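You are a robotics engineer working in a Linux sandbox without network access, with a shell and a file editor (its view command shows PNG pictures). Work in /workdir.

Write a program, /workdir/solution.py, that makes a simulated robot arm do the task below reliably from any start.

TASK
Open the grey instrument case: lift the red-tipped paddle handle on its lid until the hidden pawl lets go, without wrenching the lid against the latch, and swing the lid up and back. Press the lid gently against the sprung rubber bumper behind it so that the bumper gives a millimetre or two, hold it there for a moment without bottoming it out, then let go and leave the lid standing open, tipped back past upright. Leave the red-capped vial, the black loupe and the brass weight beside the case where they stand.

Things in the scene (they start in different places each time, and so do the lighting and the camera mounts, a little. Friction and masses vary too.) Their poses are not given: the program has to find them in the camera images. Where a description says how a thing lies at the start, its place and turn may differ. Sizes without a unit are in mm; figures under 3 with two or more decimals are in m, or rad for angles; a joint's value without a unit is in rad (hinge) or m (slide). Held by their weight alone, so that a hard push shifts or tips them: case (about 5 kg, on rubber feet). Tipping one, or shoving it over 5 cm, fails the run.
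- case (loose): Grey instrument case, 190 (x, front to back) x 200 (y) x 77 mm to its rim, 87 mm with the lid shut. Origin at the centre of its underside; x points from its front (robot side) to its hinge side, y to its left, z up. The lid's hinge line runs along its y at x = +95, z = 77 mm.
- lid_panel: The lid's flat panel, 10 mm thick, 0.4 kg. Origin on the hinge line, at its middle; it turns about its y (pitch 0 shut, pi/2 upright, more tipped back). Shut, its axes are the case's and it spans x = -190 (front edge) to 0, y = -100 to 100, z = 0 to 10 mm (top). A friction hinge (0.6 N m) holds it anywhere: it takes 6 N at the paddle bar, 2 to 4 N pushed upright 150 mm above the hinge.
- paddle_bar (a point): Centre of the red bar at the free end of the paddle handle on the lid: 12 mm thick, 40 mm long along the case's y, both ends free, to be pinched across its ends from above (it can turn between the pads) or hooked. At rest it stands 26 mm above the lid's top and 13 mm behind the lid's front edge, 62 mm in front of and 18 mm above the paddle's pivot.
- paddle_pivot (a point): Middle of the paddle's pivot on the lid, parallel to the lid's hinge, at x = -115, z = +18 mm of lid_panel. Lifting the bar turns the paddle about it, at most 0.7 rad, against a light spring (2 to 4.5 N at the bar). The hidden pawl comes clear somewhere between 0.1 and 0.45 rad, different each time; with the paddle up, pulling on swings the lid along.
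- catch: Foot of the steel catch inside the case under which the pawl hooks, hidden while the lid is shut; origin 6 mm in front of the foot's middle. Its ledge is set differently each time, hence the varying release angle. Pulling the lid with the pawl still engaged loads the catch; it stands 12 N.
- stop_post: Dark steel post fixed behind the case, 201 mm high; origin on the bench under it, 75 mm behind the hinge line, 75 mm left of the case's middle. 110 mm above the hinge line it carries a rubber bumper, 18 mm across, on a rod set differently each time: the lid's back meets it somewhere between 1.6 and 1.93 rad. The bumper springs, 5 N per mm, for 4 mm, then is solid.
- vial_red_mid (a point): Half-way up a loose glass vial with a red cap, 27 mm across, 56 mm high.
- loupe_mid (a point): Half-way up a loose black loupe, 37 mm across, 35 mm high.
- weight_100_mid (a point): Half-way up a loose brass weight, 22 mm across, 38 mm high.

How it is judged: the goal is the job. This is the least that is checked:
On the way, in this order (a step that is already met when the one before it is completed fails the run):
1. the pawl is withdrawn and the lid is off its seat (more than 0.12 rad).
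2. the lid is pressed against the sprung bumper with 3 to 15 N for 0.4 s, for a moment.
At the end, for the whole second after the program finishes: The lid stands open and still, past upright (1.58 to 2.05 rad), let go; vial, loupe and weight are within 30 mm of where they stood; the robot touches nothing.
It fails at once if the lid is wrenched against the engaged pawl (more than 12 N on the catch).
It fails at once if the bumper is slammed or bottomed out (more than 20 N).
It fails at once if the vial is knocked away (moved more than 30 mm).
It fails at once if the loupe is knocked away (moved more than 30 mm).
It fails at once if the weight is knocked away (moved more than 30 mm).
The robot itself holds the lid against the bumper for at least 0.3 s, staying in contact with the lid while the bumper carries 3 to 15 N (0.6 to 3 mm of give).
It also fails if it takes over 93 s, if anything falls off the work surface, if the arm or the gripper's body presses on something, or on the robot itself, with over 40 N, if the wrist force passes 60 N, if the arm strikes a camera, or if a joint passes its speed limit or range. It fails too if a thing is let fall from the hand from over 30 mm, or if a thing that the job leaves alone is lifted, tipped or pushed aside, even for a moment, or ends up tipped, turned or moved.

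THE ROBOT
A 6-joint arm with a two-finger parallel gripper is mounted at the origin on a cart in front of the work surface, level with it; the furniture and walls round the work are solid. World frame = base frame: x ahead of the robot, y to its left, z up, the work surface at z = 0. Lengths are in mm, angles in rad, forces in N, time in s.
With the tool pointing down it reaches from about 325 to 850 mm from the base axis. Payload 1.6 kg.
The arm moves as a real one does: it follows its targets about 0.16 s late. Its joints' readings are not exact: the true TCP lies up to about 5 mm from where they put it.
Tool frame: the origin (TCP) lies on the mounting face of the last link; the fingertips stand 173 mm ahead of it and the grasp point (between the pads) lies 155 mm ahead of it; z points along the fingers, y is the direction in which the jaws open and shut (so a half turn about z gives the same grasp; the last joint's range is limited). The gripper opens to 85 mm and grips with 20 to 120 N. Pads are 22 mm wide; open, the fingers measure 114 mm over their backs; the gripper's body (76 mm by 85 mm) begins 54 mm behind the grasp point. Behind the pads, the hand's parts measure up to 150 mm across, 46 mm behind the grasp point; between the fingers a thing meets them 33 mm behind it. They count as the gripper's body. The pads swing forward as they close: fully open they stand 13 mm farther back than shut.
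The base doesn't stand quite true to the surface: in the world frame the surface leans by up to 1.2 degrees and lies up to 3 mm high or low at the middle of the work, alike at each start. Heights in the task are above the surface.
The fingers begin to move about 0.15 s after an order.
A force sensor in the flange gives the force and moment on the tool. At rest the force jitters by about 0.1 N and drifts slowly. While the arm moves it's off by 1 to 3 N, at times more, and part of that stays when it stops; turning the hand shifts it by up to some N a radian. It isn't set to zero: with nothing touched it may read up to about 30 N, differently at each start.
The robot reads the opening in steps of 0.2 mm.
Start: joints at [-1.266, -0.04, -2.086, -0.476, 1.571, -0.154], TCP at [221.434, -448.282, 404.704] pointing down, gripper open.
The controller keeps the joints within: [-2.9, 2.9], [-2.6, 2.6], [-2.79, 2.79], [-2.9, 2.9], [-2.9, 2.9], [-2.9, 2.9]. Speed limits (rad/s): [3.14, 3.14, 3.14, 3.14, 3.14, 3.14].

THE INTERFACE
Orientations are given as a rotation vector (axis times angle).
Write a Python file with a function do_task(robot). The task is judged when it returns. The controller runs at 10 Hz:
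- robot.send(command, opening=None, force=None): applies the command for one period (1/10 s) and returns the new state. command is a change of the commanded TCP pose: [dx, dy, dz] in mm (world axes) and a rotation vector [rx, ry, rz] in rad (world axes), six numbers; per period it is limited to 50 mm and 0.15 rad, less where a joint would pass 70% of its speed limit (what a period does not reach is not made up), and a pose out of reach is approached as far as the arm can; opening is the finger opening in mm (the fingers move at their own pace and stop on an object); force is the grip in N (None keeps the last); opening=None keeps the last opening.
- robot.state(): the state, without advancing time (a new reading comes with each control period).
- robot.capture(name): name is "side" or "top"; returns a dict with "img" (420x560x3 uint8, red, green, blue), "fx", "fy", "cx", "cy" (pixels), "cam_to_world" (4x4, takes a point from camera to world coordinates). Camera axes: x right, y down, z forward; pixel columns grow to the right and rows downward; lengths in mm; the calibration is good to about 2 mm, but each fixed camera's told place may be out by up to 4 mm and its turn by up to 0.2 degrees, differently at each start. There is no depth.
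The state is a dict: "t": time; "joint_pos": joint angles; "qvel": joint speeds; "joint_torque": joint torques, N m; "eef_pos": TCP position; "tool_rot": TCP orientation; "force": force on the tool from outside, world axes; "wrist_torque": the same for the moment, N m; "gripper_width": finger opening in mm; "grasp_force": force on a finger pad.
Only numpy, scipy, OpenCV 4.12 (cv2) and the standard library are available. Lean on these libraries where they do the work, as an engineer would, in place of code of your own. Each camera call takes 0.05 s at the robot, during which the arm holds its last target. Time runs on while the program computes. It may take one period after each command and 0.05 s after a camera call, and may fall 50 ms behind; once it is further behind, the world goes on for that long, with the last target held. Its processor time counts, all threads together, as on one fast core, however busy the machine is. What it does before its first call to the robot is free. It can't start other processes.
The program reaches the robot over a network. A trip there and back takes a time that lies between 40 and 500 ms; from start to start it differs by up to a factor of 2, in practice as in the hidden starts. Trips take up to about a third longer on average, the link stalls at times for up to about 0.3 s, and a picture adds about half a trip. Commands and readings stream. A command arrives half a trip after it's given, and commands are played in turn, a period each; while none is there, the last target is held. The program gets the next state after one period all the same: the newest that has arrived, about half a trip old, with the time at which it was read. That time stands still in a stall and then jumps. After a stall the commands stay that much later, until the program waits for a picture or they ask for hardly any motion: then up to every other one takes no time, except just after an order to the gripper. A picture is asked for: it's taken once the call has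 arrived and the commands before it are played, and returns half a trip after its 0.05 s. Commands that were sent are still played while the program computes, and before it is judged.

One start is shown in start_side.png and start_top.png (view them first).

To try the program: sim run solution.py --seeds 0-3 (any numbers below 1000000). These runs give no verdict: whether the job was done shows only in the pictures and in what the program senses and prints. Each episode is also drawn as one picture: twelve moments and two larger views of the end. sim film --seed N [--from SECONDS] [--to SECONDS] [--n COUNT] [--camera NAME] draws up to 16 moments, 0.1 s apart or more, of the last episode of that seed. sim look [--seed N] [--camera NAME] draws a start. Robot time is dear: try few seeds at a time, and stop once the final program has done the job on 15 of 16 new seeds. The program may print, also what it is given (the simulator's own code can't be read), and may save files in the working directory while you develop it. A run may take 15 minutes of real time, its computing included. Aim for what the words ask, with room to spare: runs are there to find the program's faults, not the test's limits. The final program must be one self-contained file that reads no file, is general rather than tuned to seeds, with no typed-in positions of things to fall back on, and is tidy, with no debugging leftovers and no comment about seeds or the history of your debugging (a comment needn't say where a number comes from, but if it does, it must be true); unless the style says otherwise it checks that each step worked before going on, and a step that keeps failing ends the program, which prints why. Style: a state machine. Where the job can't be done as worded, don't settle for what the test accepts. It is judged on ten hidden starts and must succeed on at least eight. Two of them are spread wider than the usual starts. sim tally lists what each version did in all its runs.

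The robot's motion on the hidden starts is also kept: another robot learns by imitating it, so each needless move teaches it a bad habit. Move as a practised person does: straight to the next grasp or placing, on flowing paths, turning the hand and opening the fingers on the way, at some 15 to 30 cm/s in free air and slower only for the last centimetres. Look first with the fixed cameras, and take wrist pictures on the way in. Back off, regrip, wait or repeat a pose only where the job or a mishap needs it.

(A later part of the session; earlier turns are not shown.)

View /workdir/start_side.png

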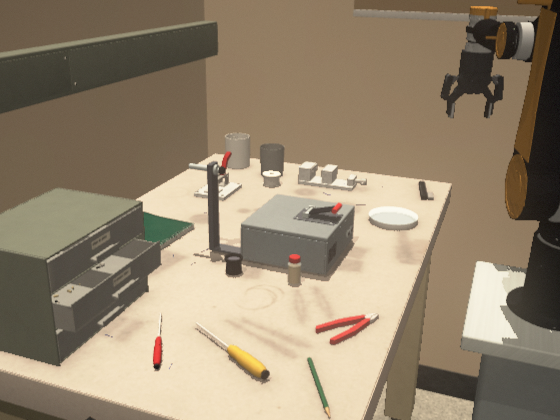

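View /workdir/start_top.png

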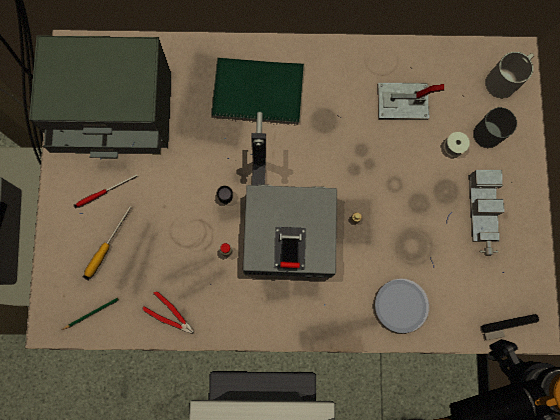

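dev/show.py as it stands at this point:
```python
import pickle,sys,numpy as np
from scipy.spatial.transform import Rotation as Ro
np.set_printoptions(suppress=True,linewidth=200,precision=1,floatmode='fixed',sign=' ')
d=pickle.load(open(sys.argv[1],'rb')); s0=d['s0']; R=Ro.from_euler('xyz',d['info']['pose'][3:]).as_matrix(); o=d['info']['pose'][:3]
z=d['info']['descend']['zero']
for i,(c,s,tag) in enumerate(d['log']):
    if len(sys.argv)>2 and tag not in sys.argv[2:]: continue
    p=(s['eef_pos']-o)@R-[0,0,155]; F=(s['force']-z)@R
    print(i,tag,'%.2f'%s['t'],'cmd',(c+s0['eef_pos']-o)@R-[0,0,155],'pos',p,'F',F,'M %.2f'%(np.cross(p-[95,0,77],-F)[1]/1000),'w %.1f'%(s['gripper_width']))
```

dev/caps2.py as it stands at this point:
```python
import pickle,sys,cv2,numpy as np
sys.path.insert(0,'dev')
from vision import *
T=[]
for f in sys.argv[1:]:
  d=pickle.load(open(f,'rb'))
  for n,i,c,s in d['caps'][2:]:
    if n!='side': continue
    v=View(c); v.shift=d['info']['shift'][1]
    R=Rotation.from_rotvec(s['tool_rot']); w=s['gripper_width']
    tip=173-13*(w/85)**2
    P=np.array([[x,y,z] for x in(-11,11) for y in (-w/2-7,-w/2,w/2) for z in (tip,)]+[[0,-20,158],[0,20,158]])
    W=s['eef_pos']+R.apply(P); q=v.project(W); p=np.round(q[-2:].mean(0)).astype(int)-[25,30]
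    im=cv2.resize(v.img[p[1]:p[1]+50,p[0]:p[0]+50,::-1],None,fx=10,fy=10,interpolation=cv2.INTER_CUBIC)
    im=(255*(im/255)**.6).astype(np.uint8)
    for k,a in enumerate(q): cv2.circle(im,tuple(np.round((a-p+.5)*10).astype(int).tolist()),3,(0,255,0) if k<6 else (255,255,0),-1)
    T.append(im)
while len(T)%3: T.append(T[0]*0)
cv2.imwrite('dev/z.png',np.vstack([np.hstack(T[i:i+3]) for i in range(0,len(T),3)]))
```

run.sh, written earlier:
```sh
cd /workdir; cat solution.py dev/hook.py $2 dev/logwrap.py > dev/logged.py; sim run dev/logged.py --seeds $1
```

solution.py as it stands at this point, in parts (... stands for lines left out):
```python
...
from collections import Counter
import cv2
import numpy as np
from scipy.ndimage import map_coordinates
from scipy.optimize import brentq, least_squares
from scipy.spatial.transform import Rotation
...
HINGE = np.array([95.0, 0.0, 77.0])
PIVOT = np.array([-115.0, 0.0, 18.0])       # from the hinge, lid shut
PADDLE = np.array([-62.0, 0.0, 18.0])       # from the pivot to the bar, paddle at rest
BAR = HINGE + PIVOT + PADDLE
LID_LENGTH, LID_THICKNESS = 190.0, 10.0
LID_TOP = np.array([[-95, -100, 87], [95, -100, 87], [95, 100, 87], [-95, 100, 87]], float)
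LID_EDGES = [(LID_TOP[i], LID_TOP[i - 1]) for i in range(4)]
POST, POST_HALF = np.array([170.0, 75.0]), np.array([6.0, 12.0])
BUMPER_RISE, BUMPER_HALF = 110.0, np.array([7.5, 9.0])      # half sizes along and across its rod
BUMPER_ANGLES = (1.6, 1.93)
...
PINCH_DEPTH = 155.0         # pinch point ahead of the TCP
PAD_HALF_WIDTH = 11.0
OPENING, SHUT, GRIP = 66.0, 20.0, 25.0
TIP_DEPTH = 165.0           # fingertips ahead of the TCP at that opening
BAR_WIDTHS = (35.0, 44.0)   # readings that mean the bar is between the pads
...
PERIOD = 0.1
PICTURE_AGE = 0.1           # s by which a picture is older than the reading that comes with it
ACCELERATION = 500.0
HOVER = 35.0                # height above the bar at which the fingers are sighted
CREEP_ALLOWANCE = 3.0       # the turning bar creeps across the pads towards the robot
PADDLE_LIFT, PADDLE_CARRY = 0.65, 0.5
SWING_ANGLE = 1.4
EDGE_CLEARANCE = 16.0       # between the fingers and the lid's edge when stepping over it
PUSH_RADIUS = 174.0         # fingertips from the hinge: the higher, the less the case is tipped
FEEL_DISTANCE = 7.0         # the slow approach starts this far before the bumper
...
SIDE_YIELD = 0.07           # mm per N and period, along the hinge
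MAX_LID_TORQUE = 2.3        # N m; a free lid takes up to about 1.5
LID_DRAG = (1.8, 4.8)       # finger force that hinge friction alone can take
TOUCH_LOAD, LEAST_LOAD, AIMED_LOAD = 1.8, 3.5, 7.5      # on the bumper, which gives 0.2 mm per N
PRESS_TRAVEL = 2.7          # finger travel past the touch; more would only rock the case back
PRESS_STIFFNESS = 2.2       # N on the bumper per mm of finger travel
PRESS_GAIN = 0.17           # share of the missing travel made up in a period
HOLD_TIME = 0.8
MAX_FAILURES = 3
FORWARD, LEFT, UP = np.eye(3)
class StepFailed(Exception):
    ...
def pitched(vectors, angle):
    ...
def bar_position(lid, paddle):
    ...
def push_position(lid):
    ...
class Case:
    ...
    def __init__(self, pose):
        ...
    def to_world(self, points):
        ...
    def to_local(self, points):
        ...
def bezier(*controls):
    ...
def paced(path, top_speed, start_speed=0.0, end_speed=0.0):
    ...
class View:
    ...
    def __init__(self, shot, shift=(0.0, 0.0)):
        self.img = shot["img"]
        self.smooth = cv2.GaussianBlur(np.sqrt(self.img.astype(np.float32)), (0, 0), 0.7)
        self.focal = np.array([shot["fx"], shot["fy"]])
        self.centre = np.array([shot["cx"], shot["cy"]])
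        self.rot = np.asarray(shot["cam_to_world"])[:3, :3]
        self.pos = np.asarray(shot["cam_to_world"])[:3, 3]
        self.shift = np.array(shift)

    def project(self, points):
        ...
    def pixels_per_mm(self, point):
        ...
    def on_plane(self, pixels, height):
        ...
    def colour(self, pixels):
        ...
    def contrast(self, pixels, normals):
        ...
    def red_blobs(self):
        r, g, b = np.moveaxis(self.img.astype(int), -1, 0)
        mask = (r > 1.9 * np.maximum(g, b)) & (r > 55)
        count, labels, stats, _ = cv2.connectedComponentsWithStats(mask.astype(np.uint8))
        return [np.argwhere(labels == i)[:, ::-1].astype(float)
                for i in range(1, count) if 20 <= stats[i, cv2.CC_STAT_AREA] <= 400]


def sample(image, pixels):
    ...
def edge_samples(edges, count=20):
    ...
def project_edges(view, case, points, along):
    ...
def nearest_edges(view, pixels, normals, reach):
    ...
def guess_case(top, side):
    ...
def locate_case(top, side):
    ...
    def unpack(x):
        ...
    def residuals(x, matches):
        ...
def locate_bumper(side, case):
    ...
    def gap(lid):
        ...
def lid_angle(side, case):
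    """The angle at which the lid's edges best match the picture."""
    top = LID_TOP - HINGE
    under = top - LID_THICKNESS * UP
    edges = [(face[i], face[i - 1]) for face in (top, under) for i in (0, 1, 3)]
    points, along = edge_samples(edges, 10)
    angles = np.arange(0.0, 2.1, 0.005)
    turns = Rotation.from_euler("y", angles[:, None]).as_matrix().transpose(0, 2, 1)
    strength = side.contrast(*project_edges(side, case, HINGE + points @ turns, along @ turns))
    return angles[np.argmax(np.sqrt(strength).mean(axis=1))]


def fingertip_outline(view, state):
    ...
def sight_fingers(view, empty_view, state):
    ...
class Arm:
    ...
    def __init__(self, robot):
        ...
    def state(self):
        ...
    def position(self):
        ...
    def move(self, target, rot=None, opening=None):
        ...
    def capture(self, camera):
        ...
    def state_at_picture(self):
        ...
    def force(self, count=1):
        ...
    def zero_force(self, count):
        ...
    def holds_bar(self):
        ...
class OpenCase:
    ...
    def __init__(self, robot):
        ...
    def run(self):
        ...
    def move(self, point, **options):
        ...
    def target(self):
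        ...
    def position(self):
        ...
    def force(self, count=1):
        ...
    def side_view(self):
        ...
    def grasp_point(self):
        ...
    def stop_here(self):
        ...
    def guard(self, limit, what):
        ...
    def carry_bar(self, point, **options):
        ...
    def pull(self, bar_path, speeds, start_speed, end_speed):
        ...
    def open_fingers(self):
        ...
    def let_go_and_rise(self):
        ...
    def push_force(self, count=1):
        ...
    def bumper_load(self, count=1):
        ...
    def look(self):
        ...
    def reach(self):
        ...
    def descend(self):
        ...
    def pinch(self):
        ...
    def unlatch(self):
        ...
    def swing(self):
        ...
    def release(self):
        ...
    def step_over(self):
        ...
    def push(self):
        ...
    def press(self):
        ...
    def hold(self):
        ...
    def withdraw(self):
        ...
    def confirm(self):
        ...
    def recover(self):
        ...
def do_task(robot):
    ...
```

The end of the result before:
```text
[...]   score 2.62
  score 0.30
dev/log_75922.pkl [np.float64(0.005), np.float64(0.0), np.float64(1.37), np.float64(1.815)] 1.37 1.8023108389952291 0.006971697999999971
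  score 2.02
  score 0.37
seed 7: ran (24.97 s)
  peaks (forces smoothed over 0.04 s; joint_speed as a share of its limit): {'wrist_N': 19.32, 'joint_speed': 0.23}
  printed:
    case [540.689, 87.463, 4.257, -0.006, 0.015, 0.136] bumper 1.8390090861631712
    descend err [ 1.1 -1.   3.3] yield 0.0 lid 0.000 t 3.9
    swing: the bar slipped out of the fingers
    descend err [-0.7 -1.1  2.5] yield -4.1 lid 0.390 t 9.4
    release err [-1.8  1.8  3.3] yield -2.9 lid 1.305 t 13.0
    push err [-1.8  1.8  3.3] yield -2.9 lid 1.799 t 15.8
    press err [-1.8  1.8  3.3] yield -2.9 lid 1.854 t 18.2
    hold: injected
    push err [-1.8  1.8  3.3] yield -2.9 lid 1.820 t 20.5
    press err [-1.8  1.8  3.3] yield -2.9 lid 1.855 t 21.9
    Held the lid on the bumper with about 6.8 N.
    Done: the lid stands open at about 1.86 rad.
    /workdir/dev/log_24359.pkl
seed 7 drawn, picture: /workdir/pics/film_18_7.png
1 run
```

```bash
cd /workdir; python3 - <<'E'
s=open('solution.py').read()
def rep(a,b):
    global s
    assert s.count(a)==1,a
    s=s.replace(a,b)
rep('''        r, g, b = np.moveaxis(self.img.astype(int), -1, 0)
        mask = (r > 1.9 * np.maximum(g, b)) & (r > 55)
        count, labels, stats, _ = cv2.connectedComponentsWithStats(mask.astype(np.uint8))
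''','''        count, labels, stats, _ = cv2.connectedComponentsWithStats(self.red)
''')
rep('''        self.img = shot["img"]
        self.smooth = cv2.GaussianBlur(np.sqrt(self.img.astype(np.float32)), (0, 0), 0.7)
''','''        image = shot["img"].astype(np.float32)
        r, g, b = cv2.split(image)
        self.red = ((r > 1.9 * np.maximum(g, b)) & (r > 55)).astype(np.uint8)
        self.smooth = cv2.GaussianBlur(np.sqrt(image), (0, 0), 0.7)
''')
rep('''    return angles[np.argmax(np.sqrt(strength).mean(axis=1))]''','''    bar = BAR - HINGE + np.linspace(-15, 15, 7)[:, None] * LEFT
    redness = sample(side.red, side.project(case.to_world(HINGE + bar @ turns)))
    score = np.sqrt(strength).mean(axis=1) + 0.25 * redness.mean(axis=1)
    return angles[np.argmax(score)]''')
rep("The angle at which the lid's edges best match the picture.","The angle at which the lid's edges and its red bar best match the picture.")
open('solution.py','w').write(s)
E
cat > dev/la.py <<'E'
import pickle,sys,glob,time
exec(open('solution.py').read().replace("return angles[np.argmax(score)]","a=angles[np.argmax(score)]; return '%.3f (%.2f/%.2f)'%(a,score.max(),score[abs(angles-a)>.12].max())"))
for f in glob.glob('dev/log_*'):
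    d=pickle.load(open(f,'rb'));I=d['info'];c=Case(I['pose']);sh=I['shift'][1]
    print(f,*[lid_angle(View(k,sh),c) for n,i,k,s in d['caps'] if n=='side'],'b %.3f'%I['b'])
E
python3 dev/la.py; sh dev/run.sh 100-105 | grep -v drawn; python3 dev/la.py; python3 dev/plot.py $(ls -tr dev/log_*|tail -n 6); python3 dev/chk.py $(ls -tr dev/log_*|tail -n 6)
```

View /workdir/dev/p.png

```text
dev/log_24359.pkl 0.000 (1.35/0.69) 0.000 (1.22/0.74) 0.390 (1.52/0.99) 0.390 (1.45/0.96) 1.305 (1.97/1.11) 1.860 (1.29/1.19) 1.860 (1.40/1.25) b 1.839
seed 100: ran (15.92 s)
  peaks (forces smoothed over 0.04 s; joint_speed as a share of its limit): {'wrist_N': 13.23, 'joint_speed': 0.23}
  printed:
    case [518.867, 17.399, -1.292, -0.006, 0.017, 0.162] bumper 1.7689418668941794
    descend err [ 0.2 -0.3  0.9] yield 0.0 lid 0.000 t 3.6
    release err [ 0.2 -0.4  0.9] yield 0.1 lid 1.345 t 7.7
    push err [ 0.2 -0.4  0.9] yield 0.1 lid 1.729 t 10.2
    press err [ 0.2 -0.4  0.9] yield 0.1 lid 1.787 t 12.8
    Held the lid on the bumper with about 6.5 N.
    Done: the lid stands open at about 1.78 rad.
    /workdir/dev/log_53999.pkl
seed 101: ran (16.01 s, 0.05 s of it while the program computed)
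  peaks (forces smoothed over 0.04 s; joint_speed as a share of its limit): {'wrist_N': 34.88, 'joint_speed': 0.22}
  printed:
    case [516.298, -32.284, -6.6, 0.0, -0.003, 0.436] bumper 1.8550193721196628
    descend err [-1.8  1.2 -2.8] yield 0.0 lid 0.000 t 3.4
    release err [-1.9 -5.8 -4.7] yield 7.0 lid 1.390 t 7.4
    push err [-1.9 -5.8 -4.7] yield 7.0 lid 1.815 t 10.0
    press err [-1.9 -5.8 -4.7] yield 7.0 lid 1.883 t 12.9
    Held the lid on the bumper with about 5.0 N.
    Done: the lid stands open at about 1.88 rad.
    /workdir/dev/log_78887.pkl
seed 102: ran (15.94 s, 0.05 s of it while the program computed)
  peaks (forces smoothed over 0.04 s; joint_speed as a share of its limit): {'wrist_N': 9.66, 'joint_speed': 0.22}
  printed:
    case [524.031, -59.726, -0.581, -0.003, 0.012, 0.301] bumper 1.7306203268166034
    descend err [2.1 0.1 0. ] yield 0.0 lid 0.000 t 3.4
    release err [2.  1.4 0.3] yield -1.3 lid 1.360 t 7.5
    push err [2.  1.4 0.3] yield -1.3 lid 1.690 t 10.1
    press err [2.  1.4 0.3] yield -1.3 lid 1.757 t 12.8
    Held the lid on the bumper with about 6.9 N.
    Done: the lid stands open at about 1.75 rad.
    /workdir/dev/log_41507.pkl
seed 103: ran (15.69 s)
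  peaks (forces smoothed over 0.04 s; joint_speed as a share of its limit): {'wrist_N': 37.96, 'joint_speed': 0.22}
  printed:
    case [527.588, -232.156, -1.934, -0.01, -0.0, 0.22] bumper 1.6294935835999946
    descend err [-7.8 -3.   5.2] yield 0.0 lid 0.000 t 3.1
    release err [-7.4 -5.3  4.6] yield 2.3 lid 1.410 t 7.3
    push err [-7.4 -5.3  4.6] yield 2.3 lid 1.589 t 9.4
    press err [-7.4 -5.3  4.6] yield 2.3 lid 1.660 t 12.5
    Held the lid on the bumper with about 5.9 N.
    Done: the lid stands open at about 1.66 rad.
    /workdir/dev/log_5386.pkl
seed 104: ran (16.27 s)
  peaks (forces smoothed over 0.04 s; joint_speed as a share of its limit): {'wrist_N': 17.23, 'joint_speed': 0.22}
  printed:
    case [523.527, -81.541, 2.028, -0.006, 0.015, -0.109] bumper 1.8146453122902533
    descend err [-0.1 -0.9  1.9] yield 0.0 lid 0.000 t 3.6
    release err [-3.1  4.5  3.3] yield -5.4 lid 1.335 t 7.9
    push err [-3.1  4.5  3.3] yield -5.4 lid 1.774 t 10.6
    press err [-3.1  4.5  3.3] yield -5.4 lid 1.832 t 13.1
    Held the lid on the bumper with about 5.3 N.
    Done: the lid stands open at about 1.78 rad.
    /workdir/dev/log_41907.pkl
seed 105: ran (15.87 s, 0.05 s of it while the program computed)
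  peaks (forces smoothed over 0.04 s; joint_speed as a share of its limit): {'wrist_N': 13.72, 'joint_speed': 0.24}
  printed:
    case [520.054, -5.404, -4.196, -0.003, 0.008, -0.274] bumper 1.6695487973042593
    descend err [ 2.7  2.8 -1.7] yield 0.0 lid 0.000 t 3.7
    release err [ 3.5  1.8 -2. ] yield 1.0 lid 1.375 t 7.9
    push err [ 3.5  1.8 -2. ] yield 1.0 lid 1.629 t 10.3
    press err [ 3.5  1.8 -2. ] yield 1.0 lid 1.685 t 12.8
    Held the lid on the bumper with about 5.5 N.
    Done: the lid stands open at about 1.64 rad.
    /workdir/dev/log_13829.pkl
6 run
dev/log_5386.pkl 0.000 (1.35/0.98) 0.000 (1.18/0.90) 1.410 (1.87/1.15) 1.655 (1.86/1.22) b 1.629
dev/log_78887.pkl 0.000 (1.30/0.78) 0.000 (1.35/0.94) 1.390 (1.41/1.23) 1.875 (1.92/1.30) b 1.855
dev/log_24359.pkl 0.000 (1.35/0.69) 0.000 (1.22/0.74) 0.390 (1.52/0.99) 0.390 (1.45/0.96) 1.305 (1.97/1.11) 1.860 (1.29/1.19) 1.860 (1.40/1.25) b 1.839
dev/log_53999.pkl 0.000 (1.54/0.73) 0.000 (1.49/0.92) 1.345 (1.92/1.17) 1.780 (1.60/1.16) b 1.769
dev/log_41907.pkl 0.000 (1.17/0.84) 0.000 (0.99/0.89) 1.335 (1.75/0.83) 1.780 (1.31/1.04) b 1.815
dev/log_41507.pkl 0.000 (1.26/0.76) 0.000 (1.27/0.92) 1.360 (1.49/0.99) 1.745 (1.61/1.02) b 1.731
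dev/log_13829.pkl 0.000 (1.43/0.74) 0.000 (1.31/0.79) 1.375 (1.75/1.33) 1.635 (1.55/1.28) b 1.670
dev/log_41507.pkl Munl 1.45 Msw 1.64 Fy 4.7 Fmax 10.2 maxgap 0.26 drag 2.7 hold 7.1 npress 28 s_end 5.5
dev/log_5386.pkl Munl 1.33 Msw 1.41 Fy 28.4 Fmax 25.4 maxgap 0.30 drag 3.4 hold 7.2 npress 31 s_end 6.3
dev/log_78887.pkl Munl 1.46 Msw 1.66 Fy 21.7 Fmax 19.4 maxgap 0.25 drag 3.6 hold 6.9 npress 29 s_end 5.4
dev/log_53999.pkl Munl 1.53 Msw 1.60 Fy 16.7 Fmax 13.0 maxgap 0.25 drag 2.7 hold 6.9 npress 26 s_end 4.0
dev/log_41907.pkl Munl 1.35 Msw 1.49 Fy 10.2 Fmax 17.1 maxgap 0.32 drag 2.9 hold 6.4 npress 25 s_end 3.8
dev/log_13829.pkl Munl 1.31 Msw 1.66 Fy 14.5 Fmax 11.4 maxgap 0.27 drag 3.3 hold 6.8 npress 25 s_end 3.8
dev/log_41507.pkl first [2.1 0.1 0. ] static [ 1.5 -0.3  0.9] x at edge height 22, touch between 43 52, predicted 42
Traceback (most recent call last):
  File "/workdir/dev/chk.py", line 18, in <module>
    im=cv2.resize(v.img[p[1]:p[1]+150,p[0]:p[0]+150,::-1],None,fx=3,fy=3,interpolation=cv2.INTER_CUBIC)
                  ^^^^^
AttributeError: 'View' object has no attribute 'img'
```

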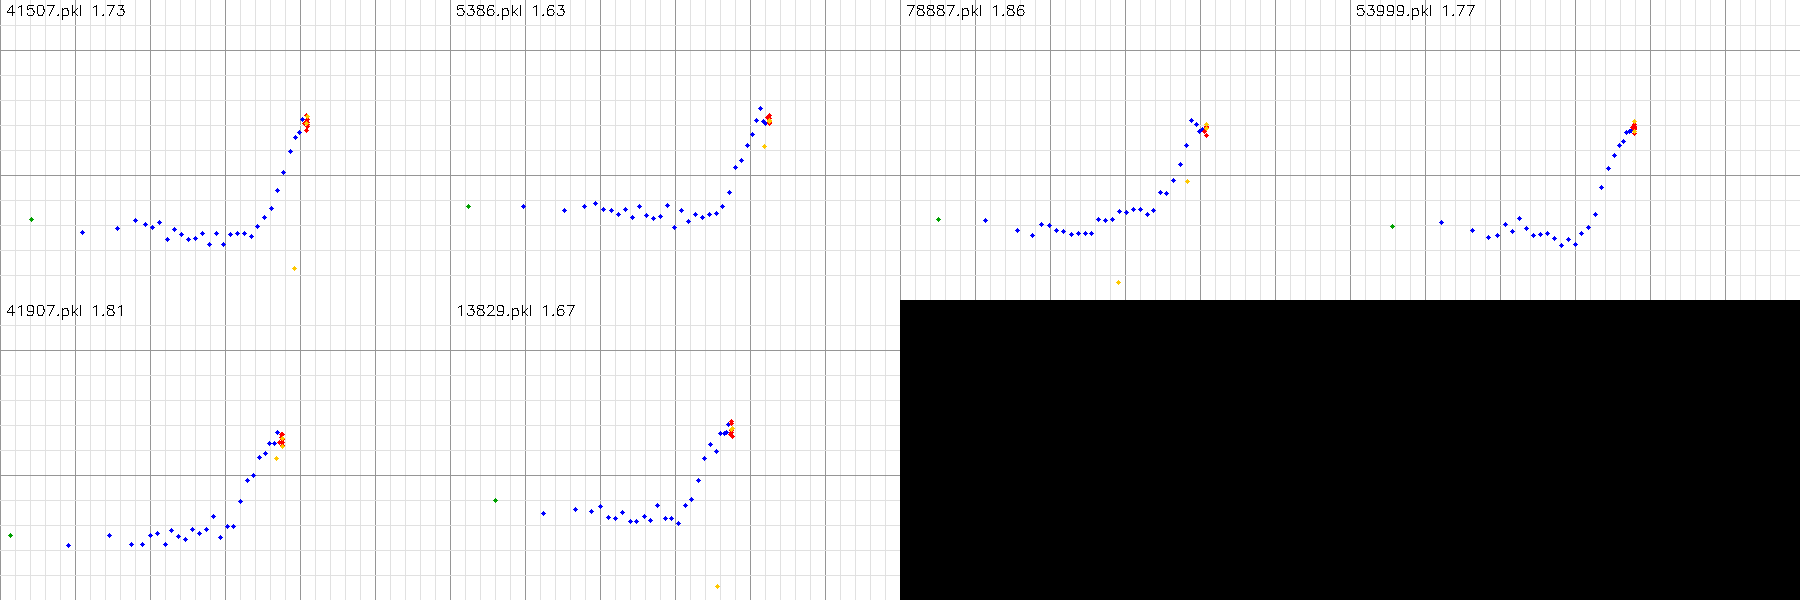

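```bash
cd /workdir; for f in 5386 78887; do python3 dev/show.py dev/log_$f.pkl descend pinch unlatch | head -22; done; sed -i "s/v\.img/k_img(v)/; s/^T=\[\]/T=[]; k_img=lambda v:(v.smooth**2).astype(np.uint8)/" dev/chk.py; sed -i 's/v\.img/c["img"]/' dev/caps2.py; python3 dev/chk.py $(ls -tr dev/log_*|tail -n 6); python3 dev/caps2.py dev/log_5386.pkl dev/log_78887.pkl
```

View /workdir/dev/z.png

```bash
cd /workdir; cp $(ls -t pics/film_*_103.png|head -1) dev/f.png
```

View /workdir/dev/f.png

```text
19 descend 2.54 cmd [-84.1   0.4 141.6] pos [-84.7  -0.8 151.1] F [ 0.1  0.2 -0.4] M 0.06 w 66.0
20 descend 2.64 cmd [-82.4   1.0 135.2] pos [-84.7  -1.0 150.0] F [ 0.3  0.3  0.3] M -0.07 w 66.0
21 descend 2.74 cmd [-80.7   1.7 128.9] pos [-84.1  -0.8 146.0] F [ 0.4  0.5  0.1] M -0.05 w 66.0
22 descend 2.84 cmd [-79.1   2.3 122.5] pos [-82.7  -0.2 140.0] F [ 0.3 -0.5  0.3] M -0.08 w 66.0
23 descend 2.94 cmd [-77.9   2.8 116.1] pos [-81.0   0.6 133.8] F [-0.4 -0.2 -0.0] M 0.03 w 66.0
24 descend 3.04 cmd [-77.3   3.0 110.1] pos [-79.3   1.3 127.4] F [-0.1  0.6  0.0] M -0.00 w 66.0
25 descend 3.14 cmd [-77.2   3.0 107.8] pos [-77.9   1.9 121.0] F [ 0.2  0.2 -0.3] M 0.04 w 66.0
26 pinch 3.24 cmd [-77.2   3.0 107.8] pos [-77.1   2.3 115.0] F [ 0.5  0.6  0.0] M -0.02 w 66.0
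27 pinch 3.34 cmd [-77.2   3.1 107.8] pos [-76.7   2.5 111.2] F [-0.2 -0.4 -0.3] M 0.06 w 66.0
28 pinch 3.44 cmd [-77.2   3.1 107.8] pos [-76.6   2.5 110.0] F [-0.3  0.3 -0.1] M 0.02 w 60.3
29 pinch 3.54 cmd [-77.2   3.1 107.8] pos [-75.6   4.9 108.8] F [-18.3  28.4  24.7] M -3.64 w 45.5
30 pinch 3.64 cmd [-77.2   4.1 107.8] pos [-75.1   5.4 109.3] F [-5.7 15.1 19.7] M -3.17 w 39.3
31 unlatch 3.74 cmd [-76.5   5.1 110.1] pos [-75.1   5.4 109.3] F [-6.5 14.9 19.5] M -3.11 w 39.3
32 unlatch 3.84 cmd [-75.3   6.1 113.5] pos [-75.0   5.6 109.4] F [-7.4 14.1 18.1] M -2.83 w 39.3
33 unlatch 3.94 cmd [-73.9   7.1 116.8] pos [-74.7   6.2 110.1] F [-1.3  5.0  5.9] M -0.96 w 39.3
34 unlatch 4.04 cmd [-72.3   7.4 120.0] pos [-74.2   6.7 111.8] F [ 8.3 -5.4 -7.2] M 0.93 w 39.3
35 unlatch 4.14 cmd [-70.5   7.0 123.2] pos [-73.2   7.1 114.9] F [11.0 -8.7 -9.9] M 1.25 w 39.3
36 unlatch 4.24 cmd [-68.6   6.4 126.2] pos [-72.2   7.1 117.8] F [  9.4  -7.3 -10.3] M 1.34 w 39.3
37 unlatch 4.34 cmd [-66.4   5.9 129.1] pos [-71.1   6.8 120.5] F [ 5.5 -5.8 -9.2] M 1.28 w 39.3
38 unlatch 4.44 cmd [-64.2   5.5 131.9] pos [-69.6   6.6 122.9] F [ 3.8 -2.9 -8.6] M 1.24 w 39.3
39 unlatch 4.54 cmd [-61.7   5.3 134.6] pos [-67.8   6.3 125.5] F [-1.4 -0.0 -7.4] M 1.28 w 39.3
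40 unlatch 4.64 cmd [-59.2   5.3 137.1] pos [-65.6   5.9 129.0] F [-5.1  4.5 -4.4] M 0.97 w 39.3
24 descend 2.97 cmd [-84.6  -0.2 140.7] pos [-84.1   0.3 151.8] F [-0.1 -0.3 -0.1] M 0.03 w 66.0
25 descend 3.07 cmd [-84.0  -0.7 133.2] pos [-84.0  -0.2 149.4] F [-0.1 -0.1 -0.0] M 0.01 w 66.0
26 descend 3.17 cmd [-83.5  -1.0 125.8] pos [-83.6  -0.3 143.5] F [ 0.1  0.1 -0.6] M 0.10 w 66.0
27 descend 3.27 cmd [-83.3  -1.2 118.6] pos [-83.0  -0.6 136.3] F [-0.4 -0.1  0.0] M 0.02 w 66.0
28 descend 3.37 cmd [-83.2  -1.2 115.8] pos [-82.7  -1.0 128.9] F [ 1.0 -0.3  0.3] M -0.11 w 66.0
29 pinch 3.47 cmd [-83.2  -1.2 115.8] pos [-82.6  -1.3 122.4] F [ 0.4 -1.6 -1.3] M 0.21 w 66.0
30 pinch 3.57 cmd [-83.2  -1.4 115.8] pos [-82.9  -2.0 118.9] F [ 0.4 -0.4 -1.0] M 0.17 w 66.0
31 pinch 3.67 cmd [-83.2  -1.4 115.8] pos [-82.2  -0.6 117.5] F [-2.4 19.0 10.5] M -1.76 w 55.4
32 pinch 3.77 cmd [-83.2  -0.4 115.8] pos [-81.9   0.3 117.7] F [-2.4 21.7 21.6] M -3.73 w 40.7
33 unlatch 3.87 cmd [-82.5   0.6 118.0] pos [-81.8   0.0 118.2] F [-0.9 11.6 15.6] M -2.71 w 39.3
34 unlatch 3.97 cmd [-81.3   1.4 121.4] pos [-81.7   0.2 118.4] F [-0.8 10.4 13.1] M -2.28 w 39.3
35 unlatch 4.07 cmd [-79.9   2.2 124.7] pos [-81.4   0.8 119.3] F [ 9.0  0.0 -3.6] M 0.25 w 39.3
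36 unlatch 4.17 cmd [-78.3   2.2 128.0] pos [-80.5   1.2 121.5] F [13.2 -6.1 -8.8] M 0.95 w 39.3
37 unlatch 4.27 cmd [-76.5   1.7 131.1] pos [-79.5   1.6 124.1] F [ 11.3  -6.9 -11.5] M 1.47 w 39.3
38 unlatch 4.37 cmd [-74.6   1.3 134.1] pos [-78.4   1.5 126.8] F [  7.2  -5.3 -10.3] M 1.44 w 39.3
39 unlatch 4.47 cmd [-72.5   0.9 137.1] pos [-77.2   1.2 129.3] F [  5.0  -3.3 -10.0] M 1.47 w 39.3
40 unlatch 4.57 cmd [-70.2   0.6 139.9] pos [-75.4   1.1 131.9] F [ 1.1 -0.1 -8.7] M 1.43 w 39.3
41 unlatch 4.67 cmd [-67.8   0.6 142.5] pos [-73.2   1.1 135.2] F [-3.1  2.8 -5.5] M 1.11 w 39.3
42 unlatch 4.77 cmd [-65.2   0.8 145.1] pos [-70.8   1.0 138.4] F [-6.6  5.0 -4.1] M 1.09 w 39.3
43 unlatch 4.87 cmd [-62.5   1.2 147.5] pos [-68.5   1.0 141.2] F [-8.0  5.2 -3.5] M 1.09 w 39.3
44 unlatch 4.97 cmd [-59.7   1.5 149.6] pos [-66.0   1.1 143.8] F [-9.1  5.6 -2.2] M 0.96 w 39.3
dev/log_41507.pkl first [2.1 0.1 0. ] static [ 1.5 -0.3  0.9] x at edge height 22, touch between 43 52, predicted 42
dev/log_5386.pkl first [-7.8 -3.   5.2] static [-7.1 -1.7  2. ] x at edge height 41, touch between 60 69, predicted 61
dev/log_78887.pkl first [-1.8  1.2 -2.8] static [-2.4 -0.4  1.8] x at edge height 32, touch between 44 53, predicted 52
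dev/log_53999.pkl first [ 0.2 -0.3  0.9] static [-1.1  0.1 -0.9] x at edge height 21, touch between 34 44, predicted 41
dev/log_41907.pkl first [-0.1 -0.9  1.9] static [ 0.6 -1.   3. ] x at edge height 24, touch between 41 50, predicted 43
dev/log_13829.pkl first [ 2.7  2.8 -1.7] static [4.7 1.7 3.8] x at edge height 24, touch between 35 44, predicted 44
```

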